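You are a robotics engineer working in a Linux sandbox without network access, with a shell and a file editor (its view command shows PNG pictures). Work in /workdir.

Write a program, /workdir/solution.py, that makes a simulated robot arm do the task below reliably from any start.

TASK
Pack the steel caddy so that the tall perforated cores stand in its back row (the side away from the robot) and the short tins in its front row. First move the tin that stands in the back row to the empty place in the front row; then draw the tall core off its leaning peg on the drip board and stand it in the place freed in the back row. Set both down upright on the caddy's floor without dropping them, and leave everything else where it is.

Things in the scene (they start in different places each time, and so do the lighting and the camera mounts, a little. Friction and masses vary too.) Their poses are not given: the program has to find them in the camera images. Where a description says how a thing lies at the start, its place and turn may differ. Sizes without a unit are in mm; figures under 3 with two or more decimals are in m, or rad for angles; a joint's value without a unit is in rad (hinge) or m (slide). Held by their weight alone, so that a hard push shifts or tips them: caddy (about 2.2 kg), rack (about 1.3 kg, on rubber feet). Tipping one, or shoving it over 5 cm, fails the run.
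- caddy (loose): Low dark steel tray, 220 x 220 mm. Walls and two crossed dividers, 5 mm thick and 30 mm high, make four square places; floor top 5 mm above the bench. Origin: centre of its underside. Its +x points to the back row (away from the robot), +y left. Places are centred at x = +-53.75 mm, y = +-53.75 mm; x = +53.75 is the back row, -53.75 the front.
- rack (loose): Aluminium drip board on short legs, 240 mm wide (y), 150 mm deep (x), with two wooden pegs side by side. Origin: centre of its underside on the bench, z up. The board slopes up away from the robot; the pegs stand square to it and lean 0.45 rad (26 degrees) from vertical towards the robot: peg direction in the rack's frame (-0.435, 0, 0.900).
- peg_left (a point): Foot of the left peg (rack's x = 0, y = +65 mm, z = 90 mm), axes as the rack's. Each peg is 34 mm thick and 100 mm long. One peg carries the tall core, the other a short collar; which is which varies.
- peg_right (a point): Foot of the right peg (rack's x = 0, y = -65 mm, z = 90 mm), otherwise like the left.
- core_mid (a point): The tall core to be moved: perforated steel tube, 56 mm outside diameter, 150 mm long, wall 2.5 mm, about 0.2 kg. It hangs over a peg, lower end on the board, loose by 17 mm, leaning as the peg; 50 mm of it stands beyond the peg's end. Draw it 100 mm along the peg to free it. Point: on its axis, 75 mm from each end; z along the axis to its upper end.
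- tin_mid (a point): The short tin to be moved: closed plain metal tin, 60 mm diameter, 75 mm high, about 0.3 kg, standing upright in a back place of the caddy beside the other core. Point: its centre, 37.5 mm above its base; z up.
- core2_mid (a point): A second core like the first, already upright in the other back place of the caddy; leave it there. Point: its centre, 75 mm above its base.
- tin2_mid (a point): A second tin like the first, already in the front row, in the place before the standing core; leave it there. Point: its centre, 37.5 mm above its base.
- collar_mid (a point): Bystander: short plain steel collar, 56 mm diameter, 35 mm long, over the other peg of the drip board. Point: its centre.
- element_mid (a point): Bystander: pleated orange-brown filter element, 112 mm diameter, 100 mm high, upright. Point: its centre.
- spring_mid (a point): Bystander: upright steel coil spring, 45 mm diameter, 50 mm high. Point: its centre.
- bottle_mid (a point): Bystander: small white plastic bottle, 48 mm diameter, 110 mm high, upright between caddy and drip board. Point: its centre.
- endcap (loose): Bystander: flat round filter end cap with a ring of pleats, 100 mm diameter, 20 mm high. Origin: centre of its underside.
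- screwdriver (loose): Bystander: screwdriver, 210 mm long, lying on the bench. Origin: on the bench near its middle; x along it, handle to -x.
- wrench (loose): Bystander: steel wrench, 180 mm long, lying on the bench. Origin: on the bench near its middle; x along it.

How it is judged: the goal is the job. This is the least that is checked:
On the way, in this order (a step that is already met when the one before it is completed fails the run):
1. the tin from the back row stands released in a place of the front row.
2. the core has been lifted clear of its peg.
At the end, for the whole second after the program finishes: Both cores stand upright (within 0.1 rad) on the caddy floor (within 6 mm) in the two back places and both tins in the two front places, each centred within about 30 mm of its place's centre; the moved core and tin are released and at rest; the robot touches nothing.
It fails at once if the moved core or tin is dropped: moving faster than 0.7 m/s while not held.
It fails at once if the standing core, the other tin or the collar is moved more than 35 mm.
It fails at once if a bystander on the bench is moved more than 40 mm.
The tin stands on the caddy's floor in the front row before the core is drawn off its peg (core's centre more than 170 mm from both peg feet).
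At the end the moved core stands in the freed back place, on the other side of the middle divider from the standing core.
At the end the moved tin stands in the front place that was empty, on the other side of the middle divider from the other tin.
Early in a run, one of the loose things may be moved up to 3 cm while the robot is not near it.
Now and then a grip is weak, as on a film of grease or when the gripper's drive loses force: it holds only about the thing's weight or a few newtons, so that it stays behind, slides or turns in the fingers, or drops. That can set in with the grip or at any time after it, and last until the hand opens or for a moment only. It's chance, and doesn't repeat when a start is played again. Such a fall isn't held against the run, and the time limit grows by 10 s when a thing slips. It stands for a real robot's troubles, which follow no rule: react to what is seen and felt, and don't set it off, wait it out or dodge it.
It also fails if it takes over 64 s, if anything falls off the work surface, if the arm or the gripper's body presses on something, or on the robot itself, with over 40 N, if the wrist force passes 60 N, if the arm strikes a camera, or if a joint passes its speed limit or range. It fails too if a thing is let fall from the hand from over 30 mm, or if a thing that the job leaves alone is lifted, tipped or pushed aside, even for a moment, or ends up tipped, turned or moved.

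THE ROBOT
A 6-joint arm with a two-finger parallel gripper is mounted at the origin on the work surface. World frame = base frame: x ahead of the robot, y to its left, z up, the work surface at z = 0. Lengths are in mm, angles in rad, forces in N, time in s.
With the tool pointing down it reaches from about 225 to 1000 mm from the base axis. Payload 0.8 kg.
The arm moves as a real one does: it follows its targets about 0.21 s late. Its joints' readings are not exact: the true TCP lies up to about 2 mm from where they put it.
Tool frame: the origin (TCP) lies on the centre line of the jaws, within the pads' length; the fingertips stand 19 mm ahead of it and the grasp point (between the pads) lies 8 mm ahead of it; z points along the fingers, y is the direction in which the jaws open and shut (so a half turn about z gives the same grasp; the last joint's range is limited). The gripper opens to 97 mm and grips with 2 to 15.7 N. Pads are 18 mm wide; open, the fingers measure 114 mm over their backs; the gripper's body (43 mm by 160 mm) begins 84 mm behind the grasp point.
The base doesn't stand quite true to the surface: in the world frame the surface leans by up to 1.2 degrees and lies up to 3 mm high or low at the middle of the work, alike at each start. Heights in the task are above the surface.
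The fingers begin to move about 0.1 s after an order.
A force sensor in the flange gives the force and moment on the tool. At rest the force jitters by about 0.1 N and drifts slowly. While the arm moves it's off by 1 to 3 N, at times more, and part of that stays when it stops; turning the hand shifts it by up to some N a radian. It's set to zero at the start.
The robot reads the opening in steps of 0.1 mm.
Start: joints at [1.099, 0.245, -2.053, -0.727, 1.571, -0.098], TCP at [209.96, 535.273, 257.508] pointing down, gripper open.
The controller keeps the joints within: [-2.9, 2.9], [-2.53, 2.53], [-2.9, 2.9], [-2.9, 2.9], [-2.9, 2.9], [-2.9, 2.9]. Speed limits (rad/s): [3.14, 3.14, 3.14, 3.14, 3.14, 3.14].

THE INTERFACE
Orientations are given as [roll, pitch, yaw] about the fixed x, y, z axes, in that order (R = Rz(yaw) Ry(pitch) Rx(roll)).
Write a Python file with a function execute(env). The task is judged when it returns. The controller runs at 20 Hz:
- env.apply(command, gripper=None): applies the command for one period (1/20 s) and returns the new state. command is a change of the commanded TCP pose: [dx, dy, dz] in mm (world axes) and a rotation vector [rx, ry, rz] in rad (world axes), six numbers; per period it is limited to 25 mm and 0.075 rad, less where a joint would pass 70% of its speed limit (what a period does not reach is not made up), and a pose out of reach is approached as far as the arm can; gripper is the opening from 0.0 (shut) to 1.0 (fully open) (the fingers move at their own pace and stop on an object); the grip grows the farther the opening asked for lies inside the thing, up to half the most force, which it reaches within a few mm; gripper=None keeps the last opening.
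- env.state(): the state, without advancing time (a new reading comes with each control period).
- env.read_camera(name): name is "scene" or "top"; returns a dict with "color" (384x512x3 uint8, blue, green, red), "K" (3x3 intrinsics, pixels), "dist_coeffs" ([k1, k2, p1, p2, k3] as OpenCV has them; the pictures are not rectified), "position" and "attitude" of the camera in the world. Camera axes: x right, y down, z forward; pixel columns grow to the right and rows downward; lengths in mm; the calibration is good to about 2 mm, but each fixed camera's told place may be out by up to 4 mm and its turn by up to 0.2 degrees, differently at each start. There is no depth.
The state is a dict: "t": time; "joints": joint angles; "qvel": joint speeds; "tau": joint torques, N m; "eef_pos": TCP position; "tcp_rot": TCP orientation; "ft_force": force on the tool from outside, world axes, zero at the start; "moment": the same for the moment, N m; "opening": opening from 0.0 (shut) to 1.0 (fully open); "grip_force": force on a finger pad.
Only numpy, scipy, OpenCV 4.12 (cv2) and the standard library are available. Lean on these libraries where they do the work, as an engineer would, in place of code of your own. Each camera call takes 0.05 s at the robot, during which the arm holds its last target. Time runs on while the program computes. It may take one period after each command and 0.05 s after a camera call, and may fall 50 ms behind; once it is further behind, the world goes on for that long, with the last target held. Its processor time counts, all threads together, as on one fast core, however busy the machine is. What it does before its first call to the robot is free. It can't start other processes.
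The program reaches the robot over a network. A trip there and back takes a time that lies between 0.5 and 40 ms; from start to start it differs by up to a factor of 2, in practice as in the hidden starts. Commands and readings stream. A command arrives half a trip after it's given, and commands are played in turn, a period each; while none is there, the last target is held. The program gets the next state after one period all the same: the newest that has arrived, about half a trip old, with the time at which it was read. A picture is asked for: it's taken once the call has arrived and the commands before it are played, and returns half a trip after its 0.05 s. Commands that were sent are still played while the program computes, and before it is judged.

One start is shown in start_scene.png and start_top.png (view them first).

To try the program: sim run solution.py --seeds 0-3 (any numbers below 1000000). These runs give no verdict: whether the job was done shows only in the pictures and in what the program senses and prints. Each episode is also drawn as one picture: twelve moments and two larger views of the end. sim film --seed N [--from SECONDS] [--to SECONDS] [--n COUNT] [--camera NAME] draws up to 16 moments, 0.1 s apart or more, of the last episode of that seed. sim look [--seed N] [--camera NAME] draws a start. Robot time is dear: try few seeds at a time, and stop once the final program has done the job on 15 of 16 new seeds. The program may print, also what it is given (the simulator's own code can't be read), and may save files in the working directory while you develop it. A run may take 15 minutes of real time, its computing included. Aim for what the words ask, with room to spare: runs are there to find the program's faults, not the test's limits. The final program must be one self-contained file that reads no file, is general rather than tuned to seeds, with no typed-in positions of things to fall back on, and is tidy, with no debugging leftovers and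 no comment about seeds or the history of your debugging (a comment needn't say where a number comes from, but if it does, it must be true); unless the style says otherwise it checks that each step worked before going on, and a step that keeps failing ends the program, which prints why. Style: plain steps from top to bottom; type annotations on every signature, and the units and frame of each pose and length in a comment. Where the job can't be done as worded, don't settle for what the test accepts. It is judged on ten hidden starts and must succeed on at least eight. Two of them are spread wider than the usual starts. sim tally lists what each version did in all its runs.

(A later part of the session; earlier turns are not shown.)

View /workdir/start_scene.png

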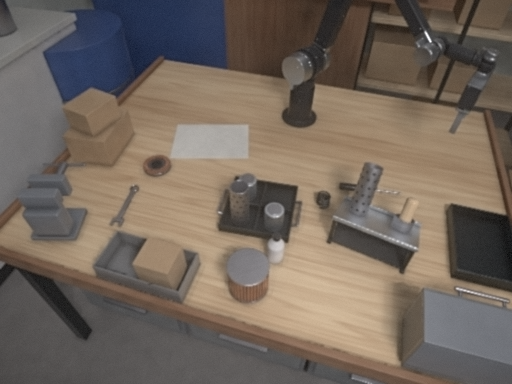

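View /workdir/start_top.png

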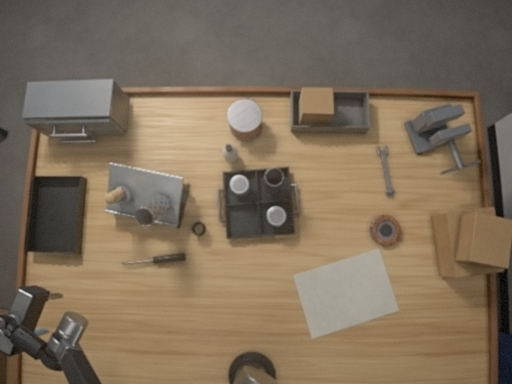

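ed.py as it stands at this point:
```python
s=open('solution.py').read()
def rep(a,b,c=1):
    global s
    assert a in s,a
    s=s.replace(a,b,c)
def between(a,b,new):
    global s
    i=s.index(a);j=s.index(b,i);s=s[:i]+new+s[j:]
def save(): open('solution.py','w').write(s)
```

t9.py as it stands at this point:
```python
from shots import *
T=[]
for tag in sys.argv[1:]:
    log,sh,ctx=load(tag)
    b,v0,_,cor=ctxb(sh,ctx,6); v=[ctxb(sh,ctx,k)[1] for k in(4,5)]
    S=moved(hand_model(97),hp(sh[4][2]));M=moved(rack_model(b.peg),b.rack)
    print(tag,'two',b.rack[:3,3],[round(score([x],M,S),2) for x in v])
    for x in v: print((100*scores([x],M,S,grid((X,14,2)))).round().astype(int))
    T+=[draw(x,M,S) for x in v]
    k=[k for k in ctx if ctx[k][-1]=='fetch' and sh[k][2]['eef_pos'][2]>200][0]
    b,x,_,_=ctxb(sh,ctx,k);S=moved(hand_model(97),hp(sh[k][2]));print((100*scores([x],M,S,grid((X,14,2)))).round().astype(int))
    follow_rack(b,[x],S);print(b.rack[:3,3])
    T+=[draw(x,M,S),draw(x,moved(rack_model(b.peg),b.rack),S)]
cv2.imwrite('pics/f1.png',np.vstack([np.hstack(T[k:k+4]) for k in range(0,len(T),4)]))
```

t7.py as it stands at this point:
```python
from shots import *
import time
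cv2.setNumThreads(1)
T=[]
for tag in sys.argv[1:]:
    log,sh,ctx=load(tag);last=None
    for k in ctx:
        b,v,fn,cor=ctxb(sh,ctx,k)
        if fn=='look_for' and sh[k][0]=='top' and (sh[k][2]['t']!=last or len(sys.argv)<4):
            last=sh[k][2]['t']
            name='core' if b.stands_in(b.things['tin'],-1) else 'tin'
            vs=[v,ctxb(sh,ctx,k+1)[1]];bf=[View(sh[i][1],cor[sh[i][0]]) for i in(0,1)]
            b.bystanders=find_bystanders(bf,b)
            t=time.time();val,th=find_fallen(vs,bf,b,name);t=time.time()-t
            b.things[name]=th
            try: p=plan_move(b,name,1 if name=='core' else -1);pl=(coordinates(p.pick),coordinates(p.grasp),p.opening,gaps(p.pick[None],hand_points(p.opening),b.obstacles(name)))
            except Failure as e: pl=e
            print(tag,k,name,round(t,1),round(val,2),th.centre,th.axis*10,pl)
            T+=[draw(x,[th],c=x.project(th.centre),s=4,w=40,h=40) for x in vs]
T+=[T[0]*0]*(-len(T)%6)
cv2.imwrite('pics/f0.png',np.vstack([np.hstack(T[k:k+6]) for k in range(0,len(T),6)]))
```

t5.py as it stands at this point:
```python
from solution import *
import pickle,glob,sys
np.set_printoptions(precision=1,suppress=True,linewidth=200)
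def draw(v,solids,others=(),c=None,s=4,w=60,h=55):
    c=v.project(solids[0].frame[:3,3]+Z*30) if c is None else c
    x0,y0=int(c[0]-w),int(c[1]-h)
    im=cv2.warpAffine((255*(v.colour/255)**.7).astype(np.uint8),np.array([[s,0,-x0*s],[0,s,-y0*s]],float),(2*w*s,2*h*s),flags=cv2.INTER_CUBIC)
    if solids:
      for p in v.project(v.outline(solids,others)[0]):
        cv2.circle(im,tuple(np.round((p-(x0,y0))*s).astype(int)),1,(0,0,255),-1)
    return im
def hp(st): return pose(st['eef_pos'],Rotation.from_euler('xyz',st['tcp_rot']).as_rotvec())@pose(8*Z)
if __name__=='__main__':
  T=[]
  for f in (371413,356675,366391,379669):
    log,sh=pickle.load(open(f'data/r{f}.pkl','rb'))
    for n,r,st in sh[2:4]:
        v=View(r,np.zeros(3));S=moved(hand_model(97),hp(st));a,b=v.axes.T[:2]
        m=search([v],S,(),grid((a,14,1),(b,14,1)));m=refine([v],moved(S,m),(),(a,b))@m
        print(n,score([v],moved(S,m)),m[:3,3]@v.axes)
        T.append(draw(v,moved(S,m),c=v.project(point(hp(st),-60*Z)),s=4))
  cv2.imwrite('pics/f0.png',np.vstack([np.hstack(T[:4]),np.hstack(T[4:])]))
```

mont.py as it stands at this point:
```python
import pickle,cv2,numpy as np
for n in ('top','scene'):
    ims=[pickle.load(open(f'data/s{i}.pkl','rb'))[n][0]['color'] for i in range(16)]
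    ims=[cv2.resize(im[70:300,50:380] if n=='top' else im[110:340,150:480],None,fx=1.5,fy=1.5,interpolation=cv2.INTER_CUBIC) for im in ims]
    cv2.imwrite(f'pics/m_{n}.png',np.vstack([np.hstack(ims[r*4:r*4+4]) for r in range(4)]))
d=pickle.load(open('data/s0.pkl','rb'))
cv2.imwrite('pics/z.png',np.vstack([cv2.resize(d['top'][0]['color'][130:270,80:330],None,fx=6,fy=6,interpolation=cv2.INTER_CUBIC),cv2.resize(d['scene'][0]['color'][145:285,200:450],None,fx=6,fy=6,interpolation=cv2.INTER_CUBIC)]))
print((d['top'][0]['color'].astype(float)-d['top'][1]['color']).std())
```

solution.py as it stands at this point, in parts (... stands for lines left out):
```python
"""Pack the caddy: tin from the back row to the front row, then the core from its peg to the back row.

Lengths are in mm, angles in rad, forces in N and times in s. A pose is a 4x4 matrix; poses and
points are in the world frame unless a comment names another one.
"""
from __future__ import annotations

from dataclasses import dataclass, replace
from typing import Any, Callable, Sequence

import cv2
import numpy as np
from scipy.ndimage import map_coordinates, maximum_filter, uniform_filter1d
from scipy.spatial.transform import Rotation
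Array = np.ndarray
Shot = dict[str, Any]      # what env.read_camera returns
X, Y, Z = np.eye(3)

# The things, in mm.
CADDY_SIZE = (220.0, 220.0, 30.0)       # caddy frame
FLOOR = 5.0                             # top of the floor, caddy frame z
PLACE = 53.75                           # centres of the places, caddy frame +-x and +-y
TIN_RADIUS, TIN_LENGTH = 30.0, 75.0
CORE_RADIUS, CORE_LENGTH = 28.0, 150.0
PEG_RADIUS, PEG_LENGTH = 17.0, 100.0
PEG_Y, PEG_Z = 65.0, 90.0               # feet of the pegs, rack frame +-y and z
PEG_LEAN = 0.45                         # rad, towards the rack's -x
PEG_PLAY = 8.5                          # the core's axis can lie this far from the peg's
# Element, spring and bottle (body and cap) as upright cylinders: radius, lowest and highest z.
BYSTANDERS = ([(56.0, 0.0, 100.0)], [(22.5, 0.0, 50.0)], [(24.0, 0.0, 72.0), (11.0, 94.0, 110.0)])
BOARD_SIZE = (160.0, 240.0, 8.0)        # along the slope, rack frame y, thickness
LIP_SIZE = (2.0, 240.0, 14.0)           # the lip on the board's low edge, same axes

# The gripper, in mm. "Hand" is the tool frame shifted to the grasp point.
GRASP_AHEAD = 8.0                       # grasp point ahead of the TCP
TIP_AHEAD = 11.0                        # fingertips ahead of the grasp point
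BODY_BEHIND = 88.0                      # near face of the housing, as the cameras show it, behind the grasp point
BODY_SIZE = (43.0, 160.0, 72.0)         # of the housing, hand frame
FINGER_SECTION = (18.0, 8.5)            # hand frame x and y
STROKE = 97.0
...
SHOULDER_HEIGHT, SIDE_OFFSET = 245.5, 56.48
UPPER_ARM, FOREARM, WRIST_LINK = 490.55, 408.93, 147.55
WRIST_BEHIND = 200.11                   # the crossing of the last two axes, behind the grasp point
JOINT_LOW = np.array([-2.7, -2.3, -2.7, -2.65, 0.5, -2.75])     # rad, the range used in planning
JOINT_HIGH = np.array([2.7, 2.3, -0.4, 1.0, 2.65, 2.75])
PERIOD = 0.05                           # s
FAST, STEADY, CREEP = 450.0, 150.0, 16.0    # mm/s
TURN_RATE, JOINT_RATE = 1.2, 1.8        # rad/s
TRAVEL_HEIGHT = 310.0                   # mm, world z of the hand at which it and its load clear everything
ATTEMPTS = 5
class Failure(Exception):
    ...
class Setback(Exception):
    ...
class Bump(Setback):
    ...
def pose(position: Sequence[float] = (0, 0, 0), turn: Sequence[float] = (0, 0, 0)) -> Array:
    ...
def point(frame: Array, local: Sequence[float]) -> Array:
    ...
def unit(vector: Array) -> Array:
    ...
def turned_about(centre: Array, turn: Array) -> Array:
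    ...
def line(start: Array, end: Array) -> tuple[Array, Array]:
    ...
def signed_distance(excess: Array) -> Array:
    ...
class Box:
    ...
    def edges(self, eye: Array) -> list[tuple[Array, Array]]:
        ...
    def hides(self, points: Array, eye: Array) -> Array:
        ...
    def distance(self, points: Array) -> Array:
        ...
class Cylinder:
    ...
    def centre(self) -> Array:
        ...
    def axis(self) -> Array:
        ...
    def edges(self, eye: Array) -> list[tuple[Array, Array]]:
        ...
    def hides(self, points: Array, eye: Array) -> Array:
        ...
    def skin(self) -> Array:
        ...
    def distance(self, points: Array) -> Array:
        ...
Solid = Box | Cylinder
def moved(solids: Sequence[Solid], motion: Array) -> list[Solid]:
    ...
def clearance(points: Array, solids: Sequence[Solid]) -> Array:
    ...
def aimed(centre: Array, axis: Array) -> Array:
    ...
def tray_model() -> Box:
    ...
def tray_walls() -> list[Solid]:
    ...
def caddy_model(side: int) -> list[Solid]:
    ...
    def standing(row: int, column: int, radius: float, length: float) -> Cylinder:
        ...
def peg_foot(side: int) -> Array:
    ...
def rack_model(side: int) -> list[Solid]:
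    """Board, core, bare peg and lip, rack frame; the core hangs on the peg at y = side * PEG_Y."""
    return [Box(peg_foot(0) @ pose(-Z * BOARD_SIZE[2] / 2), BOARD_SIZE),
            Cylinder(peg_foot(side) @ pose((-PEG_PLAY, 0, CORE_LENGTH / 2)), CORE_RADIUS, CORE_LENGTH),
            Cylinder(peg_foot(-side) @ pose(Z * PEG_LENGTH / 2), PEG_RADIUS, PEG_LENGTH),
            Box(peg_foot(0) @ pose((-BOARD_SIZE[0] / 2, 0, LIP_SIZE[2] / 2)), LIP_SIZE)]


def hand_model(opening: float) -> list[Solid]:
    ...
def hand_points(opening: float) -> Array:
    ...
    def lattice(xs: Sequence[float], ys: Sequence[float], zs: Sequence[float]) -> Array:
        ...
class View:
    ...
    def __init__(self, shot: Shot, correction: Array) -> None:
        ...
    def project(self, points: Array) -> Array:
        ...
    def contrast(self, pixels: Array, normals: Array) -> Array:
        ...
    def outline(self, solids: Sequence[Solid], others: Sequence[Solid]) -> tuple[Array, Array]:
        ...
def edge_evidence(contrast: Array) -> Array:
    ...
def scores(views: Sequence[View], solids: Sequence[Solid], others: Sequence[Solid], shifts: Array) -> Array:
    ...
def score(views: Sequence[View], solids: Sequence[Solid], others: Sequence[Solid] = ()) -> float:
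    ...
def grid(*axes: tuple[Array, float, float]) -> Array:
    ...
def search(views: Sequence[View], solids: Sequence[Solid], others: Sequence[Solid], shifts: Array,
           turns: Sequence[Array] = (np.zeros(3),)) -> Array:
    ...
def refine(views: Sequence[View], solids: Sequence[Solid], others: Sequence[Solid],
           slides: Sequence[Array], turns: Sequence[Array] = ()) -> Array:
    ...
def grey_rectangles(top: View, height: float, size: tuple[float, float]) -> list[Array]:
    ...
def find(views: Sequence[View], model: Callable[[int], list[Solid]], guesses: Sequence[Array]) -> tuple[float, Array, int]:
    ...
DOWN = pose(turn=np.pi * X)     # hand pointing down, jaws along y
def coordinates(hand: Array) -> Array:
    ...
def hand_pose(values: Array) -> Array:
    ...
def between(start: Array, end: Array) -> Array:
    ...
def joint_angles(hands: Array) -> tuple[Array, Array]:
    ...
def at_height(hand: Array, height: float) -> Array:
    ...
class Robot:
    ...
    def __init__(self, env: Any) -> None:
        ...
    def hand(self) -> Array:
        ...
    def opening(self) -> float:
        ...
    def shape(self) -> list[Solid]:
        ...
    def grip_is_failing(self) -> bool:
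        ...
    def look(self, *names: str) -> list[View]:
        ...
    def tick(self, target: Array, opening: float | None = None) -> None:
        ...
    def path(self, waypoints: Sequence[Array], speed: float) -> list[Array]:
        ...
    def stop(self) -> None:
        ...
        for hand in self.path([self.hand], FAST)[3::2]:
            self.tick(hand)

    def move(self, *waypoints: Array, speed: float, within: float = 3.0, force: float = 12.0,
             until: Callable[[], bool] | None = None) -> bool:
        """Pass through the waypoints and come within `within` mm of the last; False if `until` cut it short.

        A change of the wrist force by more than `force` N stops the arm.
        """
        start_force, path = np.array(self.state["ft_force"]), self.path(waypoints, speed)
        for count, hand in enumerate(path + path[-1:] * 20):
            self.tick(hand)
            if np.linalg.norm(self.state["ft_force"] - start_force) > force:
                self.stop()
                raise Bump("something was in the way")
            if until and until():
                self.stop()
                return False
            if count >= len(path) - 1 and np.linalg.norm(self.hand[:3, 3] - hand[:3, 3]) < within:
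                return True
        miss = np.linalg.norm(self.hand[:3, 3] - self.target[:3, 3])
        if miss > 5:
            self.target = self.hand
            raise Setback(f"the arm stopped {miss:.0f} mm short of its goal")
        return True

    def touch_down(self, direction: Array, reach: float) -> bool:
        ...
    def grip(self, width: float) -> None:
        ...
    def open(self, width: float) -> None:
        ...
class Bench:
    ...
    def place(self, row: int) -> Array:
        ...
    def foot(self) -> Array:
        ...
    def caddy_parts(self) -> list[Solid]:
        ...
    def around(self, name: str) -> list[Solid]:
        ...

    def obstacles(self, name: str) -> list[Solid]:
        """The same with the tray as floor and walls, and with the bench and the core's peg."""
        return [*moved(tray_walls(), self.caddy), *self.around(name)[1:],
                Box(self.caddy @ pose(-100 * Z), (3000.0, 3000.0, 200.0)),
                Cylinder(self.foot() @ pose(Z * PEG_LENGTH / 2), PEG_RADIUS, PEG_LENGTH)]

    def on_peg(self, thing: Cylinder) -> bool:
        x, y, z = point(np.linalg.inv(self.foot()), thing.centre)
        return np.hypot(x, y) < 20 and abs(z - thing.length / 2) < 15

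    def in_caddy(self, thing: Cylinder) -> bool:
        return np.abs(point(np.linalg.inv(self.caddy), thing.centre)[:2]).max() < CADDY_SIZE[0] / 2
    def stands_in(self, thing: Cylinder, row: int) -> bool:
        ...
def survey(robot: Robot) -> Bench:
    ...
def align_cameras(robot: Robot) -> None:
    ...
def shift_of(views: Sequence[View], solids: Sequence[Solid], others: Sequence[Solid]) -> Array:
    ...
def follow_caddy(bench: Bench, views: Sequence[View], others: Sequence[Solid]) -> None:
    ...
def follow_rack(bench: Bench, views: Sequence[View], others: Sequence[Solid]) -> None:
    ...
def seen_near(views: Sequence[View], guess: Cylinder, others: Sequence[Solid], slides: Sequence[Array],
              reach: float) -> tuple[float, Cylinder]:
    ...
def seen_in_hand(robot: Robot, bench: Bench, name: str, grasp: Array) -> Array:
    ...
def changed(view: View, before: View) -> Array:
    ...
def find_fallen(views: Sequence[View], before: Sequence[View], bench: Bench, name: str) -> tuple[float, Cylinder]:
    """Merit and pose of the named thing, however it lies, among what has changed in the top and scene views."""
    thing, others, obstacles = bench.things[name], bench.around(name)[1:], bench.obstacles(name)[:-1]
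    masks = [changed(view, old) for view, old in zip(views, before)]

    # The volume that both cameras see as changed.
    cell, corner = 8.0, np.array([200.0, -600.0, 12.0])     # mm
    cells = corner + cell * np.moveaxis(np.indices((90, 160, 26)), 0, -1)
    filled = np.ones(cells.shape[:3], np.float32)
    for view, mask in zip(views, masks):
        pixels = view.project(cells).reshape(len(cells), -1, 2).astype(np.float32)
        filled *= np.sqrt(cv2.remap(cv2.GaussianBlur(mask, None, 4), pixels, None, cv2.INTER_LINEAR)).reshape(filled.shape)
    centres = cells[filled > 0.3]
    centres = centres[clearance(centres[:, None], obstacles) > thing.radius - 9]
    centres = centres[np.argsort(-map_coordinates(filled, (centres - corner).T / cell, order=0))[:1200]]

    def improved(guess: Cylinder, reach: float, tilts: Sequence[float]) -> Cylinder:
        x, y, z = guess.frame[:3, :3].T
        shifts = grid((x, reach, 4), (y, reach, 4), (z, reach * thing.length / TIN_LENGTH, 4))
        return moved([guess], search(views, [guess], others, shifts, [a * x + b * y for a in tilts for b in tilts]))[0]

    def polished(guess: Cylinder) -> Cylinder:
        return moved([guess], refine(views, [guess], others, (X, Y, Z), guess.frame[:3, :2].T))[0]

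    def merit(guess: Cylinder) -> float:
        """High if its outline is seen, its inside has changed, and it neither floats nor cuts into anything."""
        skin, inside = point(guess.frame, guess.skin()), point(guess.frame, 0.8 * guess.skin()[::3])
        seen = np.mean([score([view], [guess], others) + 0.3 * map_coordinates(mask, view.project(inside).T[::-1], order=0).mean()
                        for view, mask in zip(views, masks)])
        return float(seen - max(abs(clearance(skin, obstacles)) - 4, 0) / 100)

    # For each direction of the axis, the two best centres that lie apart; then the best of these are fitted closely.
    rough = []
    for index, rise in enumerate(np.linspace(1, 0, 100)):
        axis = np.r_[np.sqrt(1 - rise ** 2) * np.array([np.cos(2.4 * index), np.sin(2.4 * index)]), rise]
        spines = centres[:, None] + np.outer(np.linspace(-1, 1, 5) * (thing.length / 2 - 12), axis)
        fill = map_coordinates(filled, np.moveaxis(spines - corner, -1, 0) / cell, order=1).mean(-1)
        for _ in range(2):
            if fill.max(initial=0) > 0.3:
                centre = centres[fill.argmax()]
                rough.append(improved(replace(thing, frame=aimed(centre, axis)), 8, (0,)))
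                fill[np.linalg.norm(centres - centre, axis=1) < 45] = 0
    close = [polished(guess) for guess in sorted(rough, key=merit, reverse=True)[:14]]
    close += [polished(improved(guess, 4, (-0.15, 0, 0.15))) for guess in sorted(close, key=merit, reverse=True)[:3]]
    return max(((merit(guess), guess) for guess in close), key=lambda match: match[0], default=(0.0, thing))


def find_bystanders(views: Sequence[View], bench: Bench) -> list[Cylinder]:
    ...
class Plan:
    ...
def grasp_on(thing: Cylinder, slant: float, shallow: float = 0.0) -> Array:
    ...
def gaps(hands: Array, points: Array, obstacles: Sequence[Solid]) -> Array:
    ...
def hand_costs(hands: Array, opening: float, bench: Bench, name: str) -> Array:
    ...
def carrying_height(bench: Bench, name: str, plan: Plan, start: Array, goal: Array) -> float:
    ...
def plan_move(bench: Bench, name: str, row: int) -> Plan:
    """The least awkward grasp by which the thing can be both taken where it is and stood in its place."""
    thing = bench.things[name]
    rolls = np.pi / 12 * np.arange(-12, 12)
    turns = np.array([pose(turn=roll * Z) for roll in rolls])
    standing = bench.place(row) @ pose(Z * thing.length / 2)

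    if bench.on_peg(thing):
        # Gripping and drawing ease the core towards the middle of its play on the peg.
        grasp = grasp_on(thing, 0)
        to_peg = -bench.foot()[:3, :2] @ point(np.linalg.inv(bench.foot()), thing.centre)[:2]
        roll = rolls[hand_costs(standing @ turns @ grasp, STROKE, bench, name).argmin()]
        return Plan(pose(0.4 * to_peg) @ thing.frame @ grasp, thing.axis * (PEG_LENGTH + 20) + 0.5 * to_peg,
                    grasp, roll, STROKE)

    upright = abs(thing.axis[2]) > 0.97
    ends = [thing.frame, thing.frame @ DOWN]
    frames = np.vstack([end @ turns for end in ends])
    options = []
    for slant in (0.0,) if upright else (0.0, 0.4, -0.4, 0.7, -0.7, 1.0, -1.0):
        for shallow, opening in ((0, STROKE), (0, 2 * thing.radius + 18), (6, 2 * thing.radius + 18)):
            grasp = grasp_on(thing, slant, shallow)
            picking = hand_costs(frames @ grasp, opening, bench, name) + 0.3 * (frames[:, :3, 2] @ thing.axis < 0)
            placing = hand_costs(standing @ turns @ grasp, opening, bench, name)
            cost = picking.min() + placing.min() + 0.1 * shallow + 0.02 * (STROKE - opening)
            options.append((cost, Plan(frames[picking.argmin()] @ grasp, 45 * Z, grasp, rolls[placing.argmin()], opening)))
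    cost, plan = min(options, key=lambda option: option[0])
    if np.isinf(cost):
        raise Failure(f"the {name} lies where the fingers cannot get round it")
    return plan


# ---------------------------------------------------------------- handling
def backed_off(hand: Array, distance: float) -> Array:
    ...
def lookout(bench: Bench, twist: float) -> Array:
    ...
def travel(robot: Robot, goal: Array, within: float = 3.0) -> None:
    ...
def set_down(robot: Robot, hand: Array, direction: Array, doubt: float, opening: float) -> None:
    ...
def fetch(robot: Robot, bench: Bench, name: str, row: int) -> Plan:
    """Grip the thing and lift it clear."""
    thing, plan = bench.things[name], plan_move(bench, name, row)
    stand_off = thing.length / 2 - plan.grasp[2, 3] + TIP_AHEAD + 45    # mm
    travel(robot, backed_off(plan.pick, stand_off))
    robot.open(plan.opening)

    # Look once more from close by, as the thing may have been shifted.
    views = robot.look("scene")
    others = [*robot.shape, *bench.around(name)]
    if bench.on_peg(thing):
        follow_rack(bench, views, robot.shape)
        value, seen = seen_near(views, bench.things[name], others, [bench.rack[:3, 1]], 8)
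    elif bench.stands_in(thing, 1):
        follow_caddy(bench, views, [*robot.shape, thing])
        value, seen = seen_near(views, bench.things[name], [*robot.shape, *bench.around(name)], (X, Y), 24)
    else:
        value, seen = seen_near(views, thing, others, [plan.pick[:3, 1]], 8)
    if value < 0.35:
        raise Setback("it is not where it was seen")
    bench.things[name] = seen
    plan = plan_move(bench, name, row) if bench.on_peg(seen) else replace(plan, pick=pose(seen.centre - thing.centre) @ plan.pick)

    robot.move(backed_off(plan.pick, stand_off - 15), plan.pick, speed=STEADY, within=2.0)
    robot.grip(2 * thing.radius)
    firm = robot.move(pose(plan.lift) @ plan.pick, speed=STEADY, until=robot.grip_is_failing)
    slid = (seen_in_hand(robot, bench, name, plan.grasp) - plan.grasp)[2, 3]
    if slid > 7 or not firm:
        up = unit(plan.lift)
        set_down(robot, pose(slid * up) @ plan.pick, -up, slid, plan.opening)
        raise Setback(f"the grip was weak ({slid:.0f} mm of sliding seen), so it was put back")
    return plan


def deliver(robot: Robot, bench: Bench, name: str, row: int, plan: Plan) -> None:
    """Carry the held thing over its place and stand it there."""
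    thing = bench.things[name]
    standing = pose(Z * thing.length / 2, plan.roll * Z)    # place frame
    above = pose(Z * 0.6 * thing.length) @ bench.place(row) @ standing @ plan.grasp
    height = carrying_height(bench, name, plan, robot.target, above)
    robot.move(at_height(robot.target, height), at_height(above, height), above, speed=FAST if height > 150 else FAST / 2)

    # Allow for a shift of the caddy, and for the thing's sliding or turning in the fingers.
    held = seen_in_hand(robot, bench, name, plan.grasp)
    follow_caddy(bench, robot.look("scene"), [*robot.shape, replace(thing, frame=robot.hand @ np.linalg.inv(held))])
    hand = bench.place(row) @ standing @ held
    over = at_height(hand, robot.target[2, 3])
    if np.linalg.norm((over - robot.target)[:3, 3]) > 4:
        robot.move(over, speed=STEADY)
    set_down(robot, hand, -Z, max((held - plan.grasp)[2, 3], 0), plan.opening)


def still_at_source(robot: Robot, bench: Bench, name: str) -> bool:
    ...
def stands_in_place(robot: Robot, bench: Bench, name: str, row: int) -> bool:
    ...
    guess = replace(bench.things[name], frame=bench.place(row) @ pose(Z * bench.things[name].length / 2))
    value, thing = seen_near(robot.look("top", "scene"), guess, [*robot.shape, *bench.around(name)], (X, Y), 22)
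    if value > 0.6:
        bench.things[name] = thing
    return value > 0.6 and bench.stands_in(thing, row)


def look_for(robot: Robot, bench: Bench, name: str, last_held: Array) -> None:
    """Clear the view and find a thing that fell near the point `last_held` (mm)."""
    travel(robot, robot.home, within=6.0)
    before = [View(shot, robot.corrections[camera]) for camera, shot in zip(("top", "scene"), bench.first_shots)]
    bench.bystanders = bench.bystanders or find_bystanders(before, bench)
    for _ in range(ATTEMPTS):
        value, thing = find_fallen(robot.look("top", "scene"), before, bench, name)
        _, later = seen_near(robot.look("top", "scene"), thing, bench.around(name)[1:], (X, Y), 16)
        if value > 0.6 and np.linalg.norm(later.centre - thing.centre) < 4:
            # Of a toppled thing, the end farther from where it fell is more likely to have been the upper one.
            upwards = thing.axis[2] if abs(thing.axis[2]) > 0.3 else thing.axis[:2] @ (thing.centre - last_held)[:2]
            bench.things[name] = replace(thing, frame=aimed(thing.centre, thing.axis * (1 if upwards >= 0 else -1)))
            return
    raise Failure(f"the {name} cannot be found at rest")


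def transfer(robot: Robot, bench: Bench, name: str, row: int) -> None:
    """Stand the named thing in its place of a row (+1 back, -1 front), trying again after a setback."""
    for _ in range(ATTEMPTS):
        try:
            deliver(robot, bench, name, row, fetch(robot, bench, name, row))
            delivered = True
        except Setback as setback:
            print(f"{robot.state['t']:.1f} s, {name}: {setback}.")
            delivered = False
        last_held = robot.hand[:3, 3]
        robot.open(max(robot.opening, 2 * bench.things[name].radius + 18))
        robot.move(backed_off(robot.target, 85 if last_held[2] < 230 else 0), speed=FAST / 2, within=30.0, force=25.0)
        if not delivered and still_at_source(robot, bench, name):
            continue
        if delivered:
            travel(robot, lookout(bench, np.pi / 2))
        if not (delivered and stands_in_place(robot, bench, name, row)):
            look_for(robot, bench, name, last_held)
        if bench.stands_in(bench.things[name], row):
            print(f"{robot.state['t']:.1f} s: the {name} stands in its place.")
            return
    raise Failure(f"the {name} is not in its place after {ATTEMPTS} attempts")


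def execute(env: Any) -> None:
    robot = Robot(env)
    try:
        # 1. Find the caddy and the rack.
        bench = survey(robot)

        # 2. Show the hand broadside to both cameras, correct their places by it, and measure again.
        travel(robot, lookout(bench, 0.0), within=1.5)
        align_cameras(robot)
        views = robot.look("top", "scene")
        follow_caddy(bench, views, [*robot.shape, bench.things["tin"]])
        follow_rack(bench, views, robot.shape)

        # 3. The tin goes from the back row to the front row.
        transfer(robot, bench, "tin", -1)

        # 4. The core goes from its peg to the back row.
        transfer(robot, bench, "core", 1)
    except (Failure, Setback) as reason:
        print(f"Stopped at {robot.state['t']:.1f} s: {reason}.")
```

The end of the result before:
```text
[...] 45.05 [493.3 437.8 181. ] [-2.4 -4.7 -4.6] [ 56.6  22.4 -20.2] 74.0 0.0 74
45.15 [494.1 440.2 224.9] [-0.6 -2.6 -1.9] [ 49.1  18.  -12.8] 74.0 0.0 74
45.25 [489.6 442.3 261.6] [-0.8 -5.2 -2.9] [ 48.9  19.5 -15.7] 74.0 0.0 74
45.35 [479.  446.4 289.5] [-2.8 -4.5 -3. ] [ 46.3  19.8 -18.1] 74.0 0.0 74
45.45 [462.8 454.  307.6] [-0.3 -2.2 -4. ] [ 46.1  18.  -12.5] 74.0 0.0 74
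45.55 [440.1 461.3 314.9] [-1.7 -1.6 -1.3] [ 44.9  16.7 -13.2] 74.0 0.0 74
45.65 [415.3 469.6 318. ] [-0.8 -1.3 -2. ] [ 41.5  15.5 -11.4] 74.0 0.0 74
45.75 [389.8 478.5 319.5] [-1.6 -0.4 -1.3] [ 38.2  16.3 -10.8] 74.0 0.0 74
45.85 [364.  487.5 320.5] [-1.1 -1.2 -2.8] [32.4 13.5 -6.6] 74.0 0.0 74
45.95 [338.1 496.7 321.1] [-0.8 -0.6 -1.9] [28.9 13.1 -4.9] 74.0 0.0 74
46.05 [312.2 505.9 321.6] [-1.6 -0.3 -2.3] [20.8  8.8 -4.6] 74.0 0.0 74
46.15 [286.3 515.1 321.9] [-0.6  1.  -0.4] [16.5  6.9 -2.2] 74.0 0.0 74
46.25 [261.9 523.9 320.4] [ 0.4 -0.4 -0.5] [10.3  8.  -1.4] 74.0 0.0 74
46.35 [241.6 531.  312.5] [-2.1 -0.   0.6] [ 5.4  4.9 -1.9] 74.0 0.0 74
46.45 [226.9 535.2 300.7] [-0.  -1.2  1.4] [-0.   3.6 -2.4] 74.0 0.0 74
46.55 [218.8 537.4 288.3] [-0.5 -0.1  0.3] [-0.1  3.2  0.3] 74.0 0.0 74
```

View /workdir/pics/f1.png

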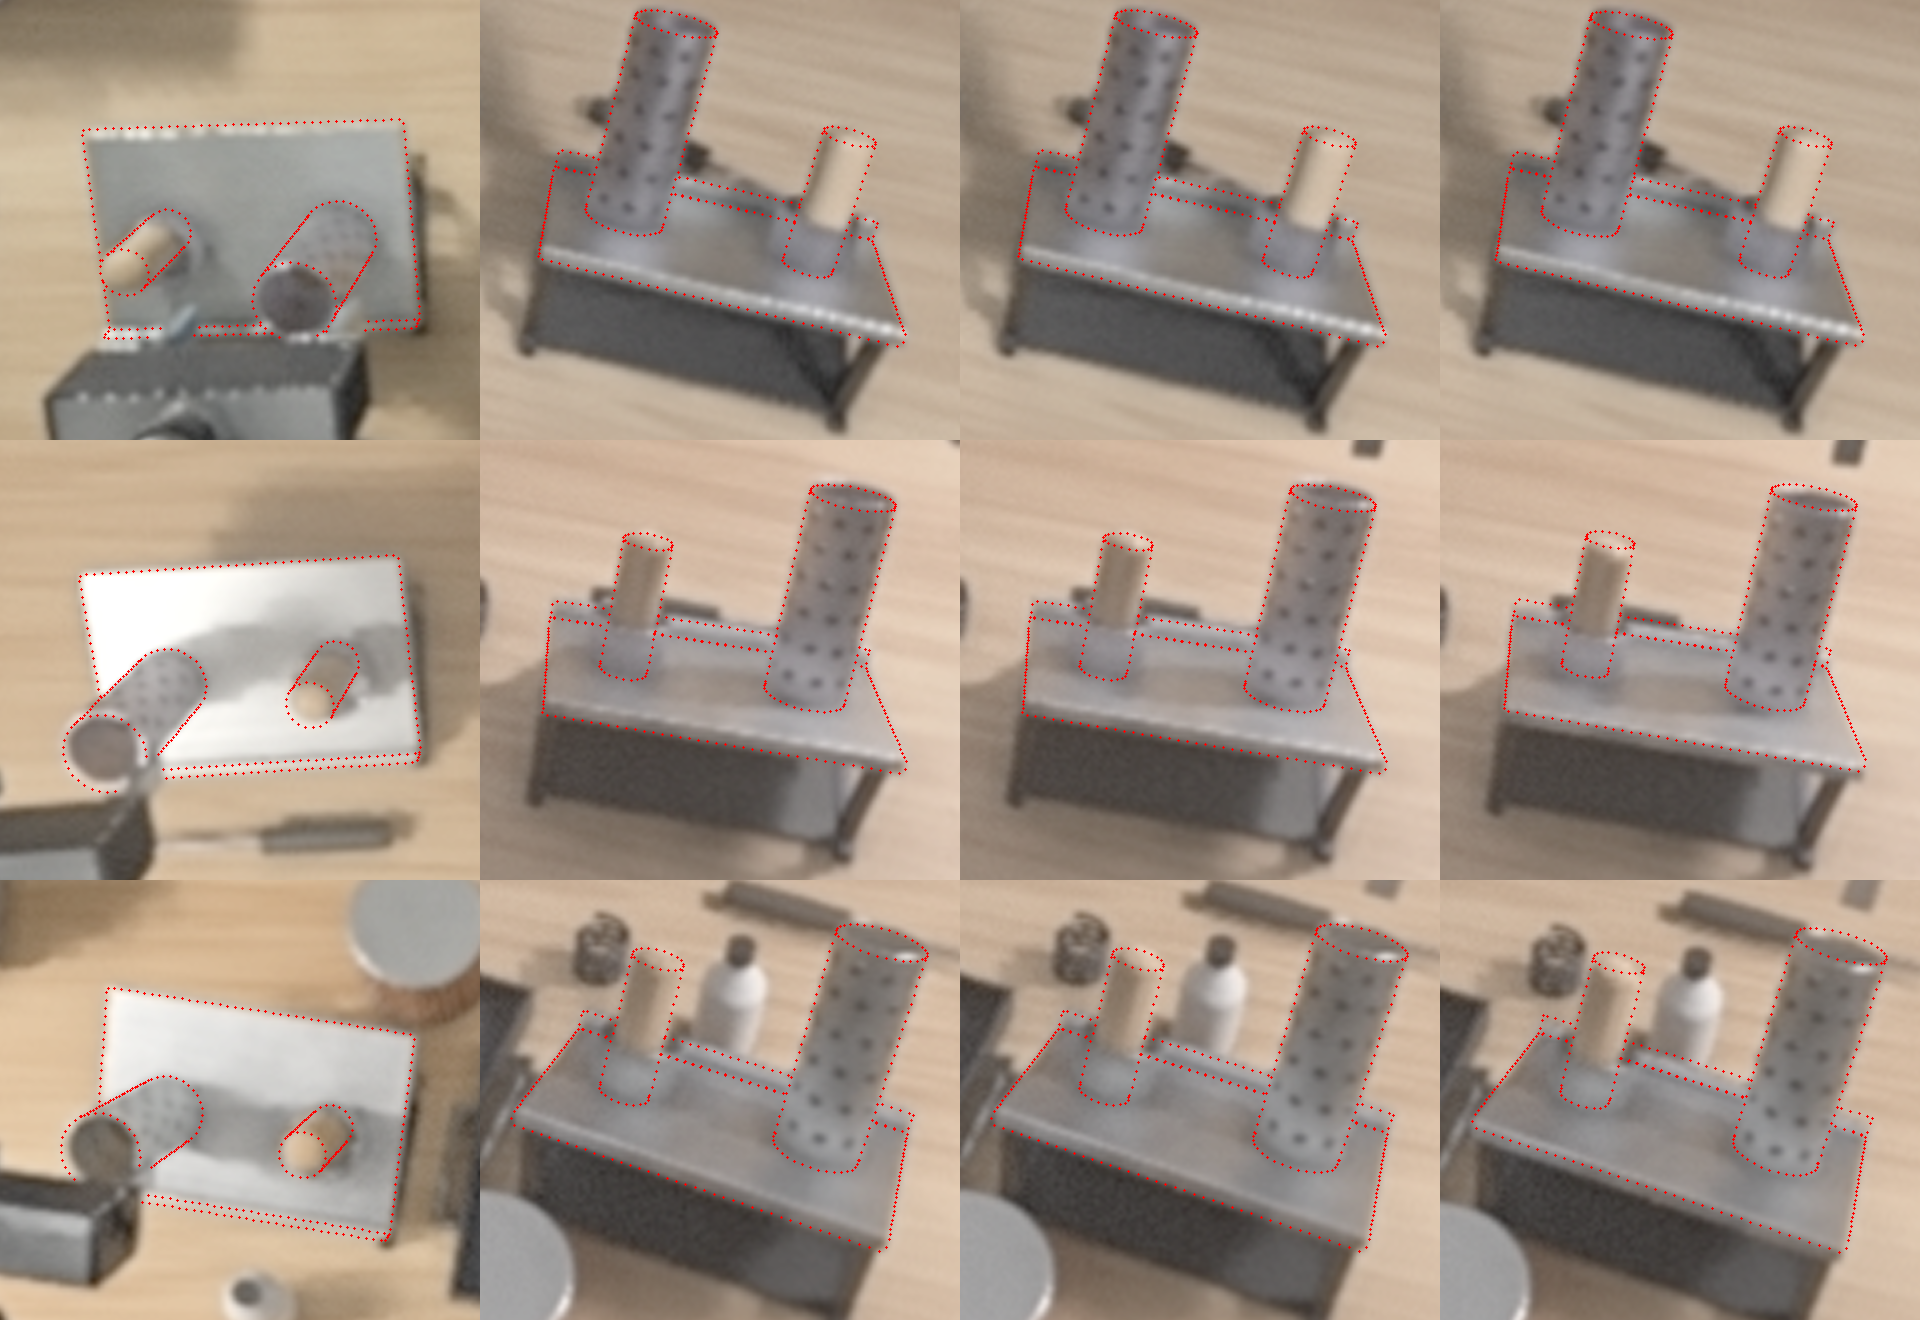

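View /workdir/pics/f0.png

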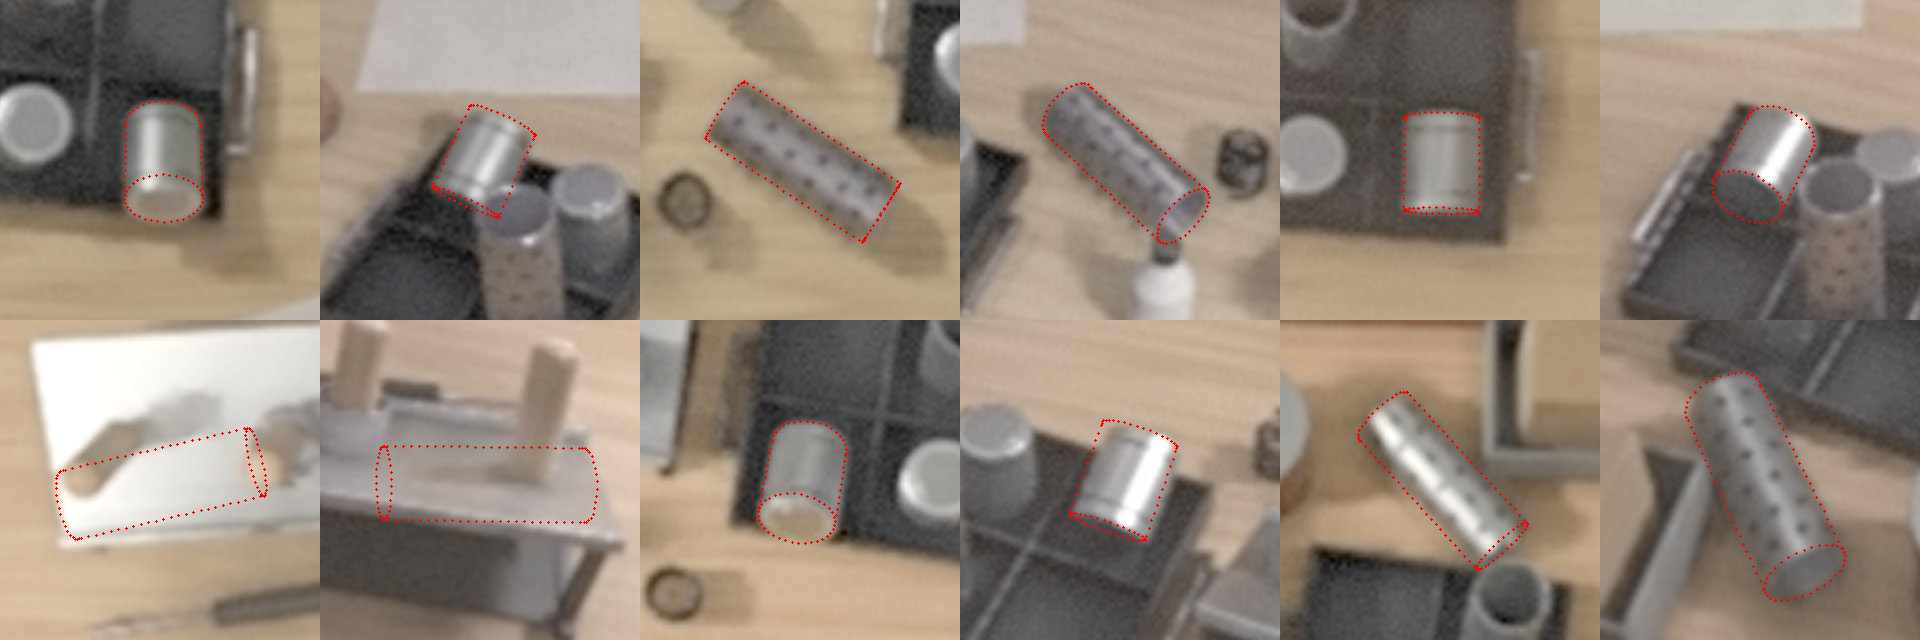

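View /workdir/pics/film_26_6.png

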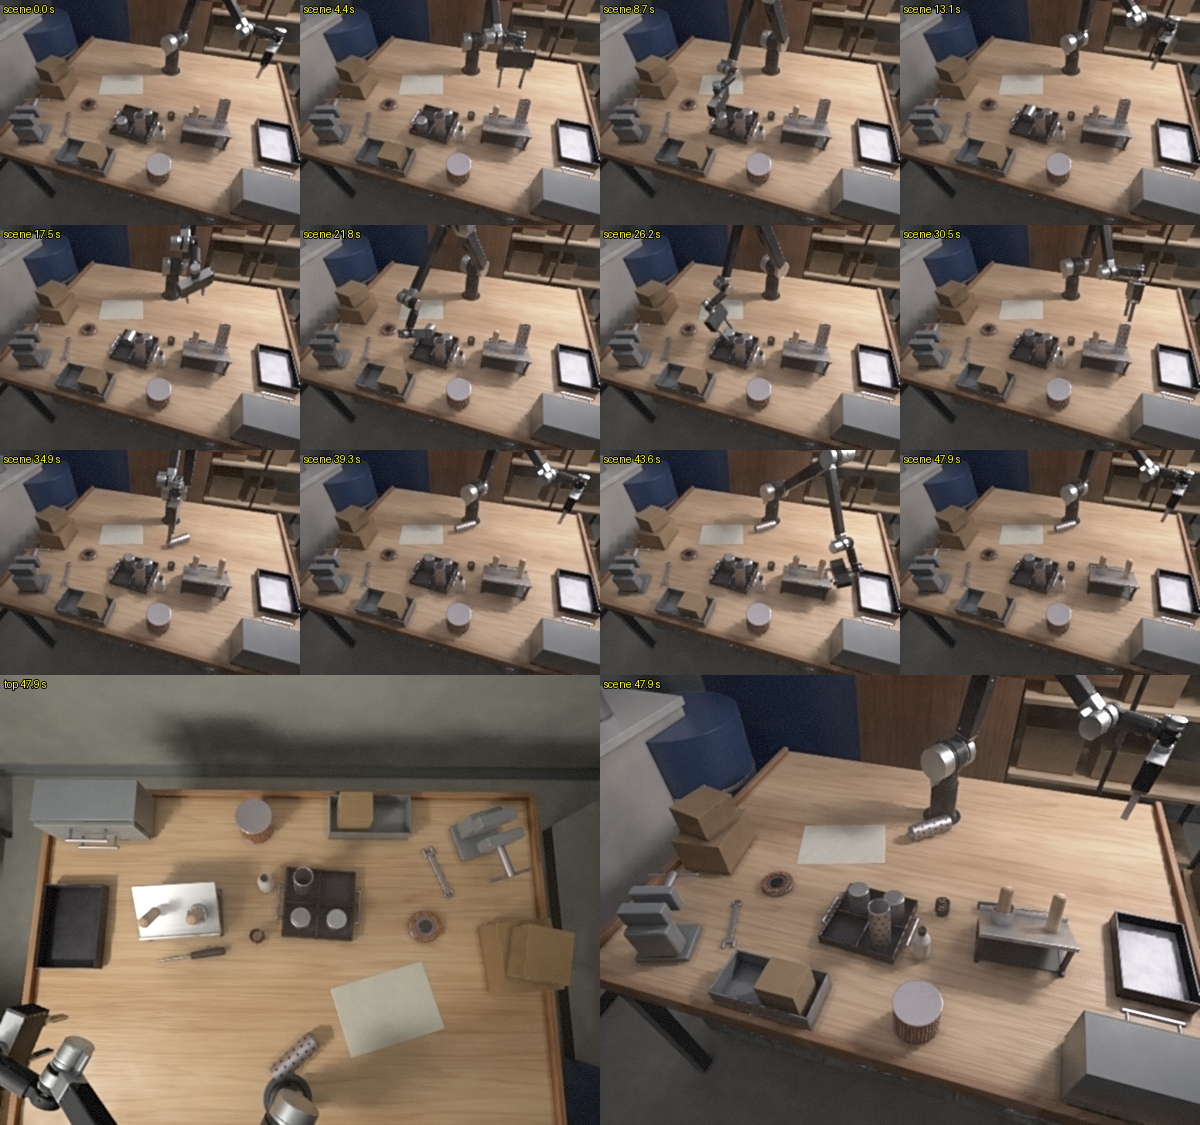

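```bash
cd /workdir; python3 - <<'E'
from ed import *
rep("LIP_SIZE = (2.0, 240.0, 14.0)           # the lip on the board's low edge, same axes","LIP_SIZE = (4.0, 242.0, 22.0)           # the lip across the board's low edge, same axes")
rep("PEG_RADIUS, PEG_LENGTH = 17.0, 100.0\n","COLLAR_LENGTH = 35.0\nPEG_RADIUS, PEG_LENGTH = 17.0, 100.0\n")
rep("Board, core, bare peg and lip,","Board, core, other peg, collar and lip,")
rep("            Box(peg_foot(0) @ pose((-BOARD_SIZE[0] / 2, 0, LIP_SIZE[2] / 2)), LIP_SIZE)]","""            Cylinder(peg_foot(-side) @ pose((-PEG_PLAY, 0, COLLAR_LENGTH / 2)), CORE_RADIUS, COLLAR_LENGTH),
            Box(peg_foot(0) @ pose((-BOARD_SIZE[0] / 2, 0, LIP_SIZE[2] / 2 - BOARD_SIZE[2])), LIP_SIZE)]""")
between('        """The same with the tray as floor','    def on_peg','''        """The same with the tray as floor and walls, and with the bench, the rack's legs and, last, the core's peg."""
        return [*moved(tray_walls(), self.caddy), *self.around(name)[1:],
                Box(self.caddy @ pose(-100 * Z), (3000.0, 3000.0, 200.0)),
                Box(self.rack @ pose(25 * Z), (150.0, 240.0, 50.0)), Box(self.rack @ pose((37, 0, 40)), (75.0, 240.0, 80.0)),
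                Cylinder(self.foot() @ pose(Z * PEG_LENGTH / 2), PEG_RADIUS, PEG_LENGTH)]

''')
rep('''        A change of the wrist force by more than `force` N stops the arm.
        """
        start_force, path = np.array(self.state["ft_force"]), self.path(waypoints, speed)''','''        A change of the wrist force by more than `force` N within 0.4 s stops the arm.
        """
        recent, path = deque([self.state["ft_force"]], maxlen=8), self.path(waypoints, speed)''')
rep('''self.state["ft_force"] - start_force) > force:
                self.stop()
                raise Bump("something was in the way")
''','''self.state["ft_force"] - recent[0]) > force:
                self.stop()
                raise Bump("something was in the way")
            recent.append(self.state["ft_force"])
''')
rep("from dataclasses","from collections import deque\nfrom dataclasses")
rep("np.array([200.0, -600.0, 12.0])","np.array([40.0, -640.0, 12.0])");rep("(90, 160, 26)","(115, 170, 26)")
between('        """High if its outline is seen','        return float(seen','''        """High if its outline is seen and new, its inside has changed, and it neither floats nor cuts into anything."""
        skin, inside = point(guess.frame, guess.skin()), point(guess.frame, 0.8 * guess.skin()[::3])
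        seen = np.mean([score([view], [guess], others) - 0.3 * score([old], [guess], others)
                        + 0.3 * map_coordinates(mask, view.project(inside).T[::-1], order=0).mean()
                        for view, old, mask in zip(views, before, masks)])
''')
# fetch
rep('''    views = robot.look("scene")
    others = [*robot.shape, *bench.around(name)]
    if bench.on_peg(thing):
        follow_rack(bench, views, robot.shape)
        value, seen = seen_near(views, bench.things[name], others, [bench.rack[:3, 1]], 8)
    elif bench.stands_in(thing, 1):
        follow_caddy(bench, views, [*robot.shape, thing])
        value, seen = seen_near(views, bench.things[name], [*robot.shape, *bench.around(name)], (X, Y), 24)
    else:
        value, seen = seen_near(views, thing, others, [plan.pick[:3, 1]], 8)
''','''    views = robot.look("scene")
    if bench.on_peg(thing):
        follow_rack(bench, robot.look("top") + views, robot.shape)
        slides, reach = [bench.rack[:3, 1]], 8
    elif bench.stands_in(thing, 1):
        follow_caddy(bench, views, [*robot.shape, thing])
        slides, reach = [X, Y], 24
    else:
        slides, reach = [plan.pick[:3, 1]], 8
    value, seen = seen_near(views, bench.things[name], [*robot.shape, *bench.around(name)], slides, reach)
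''')
between("    firm = robot.move(pose(plan.lift)","    return plan\n\n\ndef deliver",'''    try:
        firm = robot.move(pose(plan.lift) @ plan.pick, speed=STEADY, until=robot.grip_is_failing)
    except Bump:
        firm = False

    # A thing that did not come along properly goes back to where it was, to be gripped afresh.
    up, held = unit(plan.lift), seen_in_hand(robot, bench, name, plan.grasp)
    sag = max(up @ (robot.hand @ (np.linalg.inv(plan.grasp) - np.linalg.inv(held)))[:3, 3], 0)     # mm
    if sag > 7 or not firm:
        set_down(robot, pose(sag * up) @ plan.pick, -up, sag, plan.opening)
        raise Setback(f"it did not come along firmly ({sag:.0f} mm of sliding seen) and was put back")
''')
rep('''    robot.move(at_height(robot.target, height), at_height(above, height), above, speed=FAST if height > 150 else FAST / 2)
''','''    try:
        robot.move(at_height(robot.target, height), at_height(above, height), above, speed=FAST if height > 150 else FAST / 2)
    except Bump:    # it hangs lower than it was gripped
        robot.move(at_height(robot.target, height + 40), at_height(above, height + 40), speed=STEADY)
''')
between("def look_for(","    before = ",'''def look_for(robot: Robot, bench: Bench, name: str, last_held: Array) -> None:
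    """With the arm at home, find a thing that fell near the point `last_held` (mm)."""
''')
between("def transfer(","def execute",'''def withdraw(robot: Robot, thing: Cylinder) -> None:
    """Take the hand away from the thing, setting that down first if it is still held."""
    opening = max(robot.opening, 2 * thing.radius + 18)
    if robot.held_width:
        set_down(robot, pose(Z * (thing.radius - robot.target[2, 3])) @ robot.target, -Z, 0, opening)
    robot.open(opening)
    if robot.target[2, 3] < 250:
        robot.move(backed_off(robot.target, 85), speed=FAST / 2, within=30.0)


def transfer(robot: Robot, bench: Bench, name: str, row: int) -> None:
    """Stand the named thing in its place of a row (+1 back, -1 front), trying again after a setback."""
    for _ in range(ATTEMPTS):
        try:
            plan = fetch(robot, bench, name, row)
            deliver(robot, bench, name, row, plan)
            delivered = True
        except Setback as setback:
            print(f"{robot.state['t']:.1f} s, {name}: {setback}.")
            delivered = False
        last_held = robot.hand[:3, 3]
        withdraw(robot, bench.things[name])
        if not delivered and still_at_source(robot, bench, name):
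            continue

        for viewpoint in (lookout(bench, np.pi / 2), robot.home) if delivered else (robot.home,):
            travel(robot, viewpoint, within=5.0)
            if stands_in_place(robot, bench, name, row):
                break
        else:
            look_for(robot, bench, name, last_held)
        if bench.stands_in(bench.things[name], row):
            print(f"{robot.state['t']:.1f} s: the {name} stands in its place.")
            return
    raise Failure(f"the {name} is not in its place after {ATTEMPTS} attempts")


''')
save()
E
export OPENBLAS_NUM_THREADS=1; python3 t9.py 365477 393538 353760 & python3 t7.py 365477 393538 353760 &
cat > t10.py <<'E'
from t5 import *
for i in range(16):
    d=pickle.load(open(f'data/s{i}.pkl','rb'));vs=[View(d[n][0],np.zeros(3)) for n in('top','scene')]
    sr,R,r=find(vs,rack_model,grey_rectangles(vs[0],90,(150,240)))
    print(i,round(sr,2),R[:3,3],r,(100*scores(vs[1:],moved(rack_model(r),R),(),grid((Z,12,2)))).round().astype(int))
E
python3 t10.py; wait
```

```text
365477 two [548.8 316.3   2.1] [0.6, 0.63]
[35 41 46 49 52 53 59 60 58 49 45 40 34 28 25]
[49 48 52 57 61 64 64 63 59 55 51 45 37 37 35]
[50 49 53 58 61 64 65 64 60 55 52 46 38 37 35]
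[546.9 316.7   2.1]
393538 two [554.3 295.2   0.2] [0.74, 0.61]
[23 26 31 41 53 63 70 74 73 70 63 56 47 40 35]
[53 58 59 60 60 59 61 61 58 54 51 44 42 39 35]
[54 58 60 60 60 59 60 61 58 54 51 45 43 41 36]
[553.6 295.6   0.2]
353760 two [648.1 205.1   3.5] [0.77, 0.6]
[25 29 36 45 59 69 75 77 76 72 66 58 51 44 37]
[39 47 53 57 58 58 60 60 57 53 45 41 40 38 34]
[38 46 53 56 57 57 60 60 57 53 45 40 40 38 34]
[647.6 205.4   3.5]
0 0.67 [666.  207.6  10.1] 1 [40 43 48 53 57 60 61 61 62 63 61 57 53]
1 0.58 [553.4 249.8  -0.8] -1 [40 47 49 52 57 60 61 62 60 57 49 42 44]
2 0.66 [540.8 213.7   3.1] 1 [39 45 50 53 56 58 60 59 57 56 54 52 49]
3 0.66 [572.6 383.6  -0.5] -1 [42 46 50 54 58 61 64 63 61 60 59 56 52]
4 0.64 [562.9 300.2   3.4] 1 [34 40 46 50 55 59 61 60 60 59 58 54 48]
5 0.61 [548.9 316.7   4.9] -1 [41 48 51 54 59 62 63 64 62 58 53 45 41]
6 0.66 [550.3 297.3  -2.9] 1 [41 46 51 53 55 59 61 60 58 57 57 54 52]
7 0.68 [643.6 207.5  -1.2] 1 [40 43 48 52 55 59 61 61 59 58 57 55 52]
8 0.6 [606.7 216.8  -3.8] 1 [35 39 45 49 54 57 59 59 59 59 58 54 48]
9 0.65 [552.1 168.8   6.4] 1 [42 45 50 53 56 59 61 61 60 58 55 53 50]
10 0.66 [584.9 212.1  -1.2] 1 [41 43 48 52 57 61 63 63 62 61 60 57 52]
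11 0.63 [571.  232.2  -1.5] 1 [43 48 53 56 58 61 62 63 63 62 59 54 47]
12 0.63 [576.2 233.3  -1.2] 1 [37 43 46 49 53 57 60 60 58 56 53 49 40]
13 0.65 [515.9 379.9   7.6] 1 [43 48 51 55 57 60 61 60 58 55 53 49 41]
14 0.56 [578.8 359.5   2.2] -1 [34 40 45 50 55 57 57 57 56 54 49 46 37]
15 0.62 [523.6 312.9   6.5] 1 [49 51 55 58 59 58 57 57 54 48 40 42 43]
365477 9 tin 8.5 1.03 [ 495.8 -238.7   51.2] [-8.4  1.2  5.3] (array([ 485.3, -237.2,   57.8,   -0.1,   -0.6,    0. ,   -0.1]), array([ 0. ,  0. , 12.5, -0.4, -0. ,  0. ,  1.6]), 97.0, array([13.]))
365477 22 core 9.1 1.08 [450.    3.6  26.6] [-5.6 -8.3  0.2] (array([440.5, -10.5,  26.9,   0.7,  -0.5,   0. ,   1. ]), array([ 0. ,  0. , 17. , -0.7, -0. ,  0. ,  1.6]), 97.0, array([13.9]))
393538 9 tin 9.4 0.95 [ 530.7 -145.5   37.1] [-10.    0.1   0. ] (array([ 543.2, -145.7,   37.1,    0.1,    0.9,    0. ,    0.1]), array([ 0. ,  0. , 12.5,  0.7, -0. ,  0. ,  1.6]), 78, array([2.4]))
393538 22 core 8.5 0.85 [121.8 -22.9  30.8] [ 6.7 -7.4 -0.5] (array([137.3, -38.2,  33.4,   0.5,   0.8,  -0. ,   2.1]), array([-0. ,  3.9, 21.6, -0.7, -0. ,  0. ,  1.6]), 74, array([2.1]))
353760 9 tin 6.5 1.01 [547.8 -11.2  61.4] [-8.5  1.   5.2] (array([537.2,  -9.9,  67.8,  -0.1,  -0.6,   0. ,  -0. ]), array([ 0. ,  0. , 12.5, -0.4, -0. ,  0. ,  1.6]), 97.0, array([12.7]))
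353760 22 core 10.3 0.85 [787.8 -86.6  34.6] [-7.4 -6.7  0. ] (array([800.4, -75.2,  34.5,  -0.4,   0.4,   0. ,  -2.4]), array([ 0. ,  0. , 17. , -1. , -0. ,  0. ,  1.6]), 97.0, array([0.5]))
```

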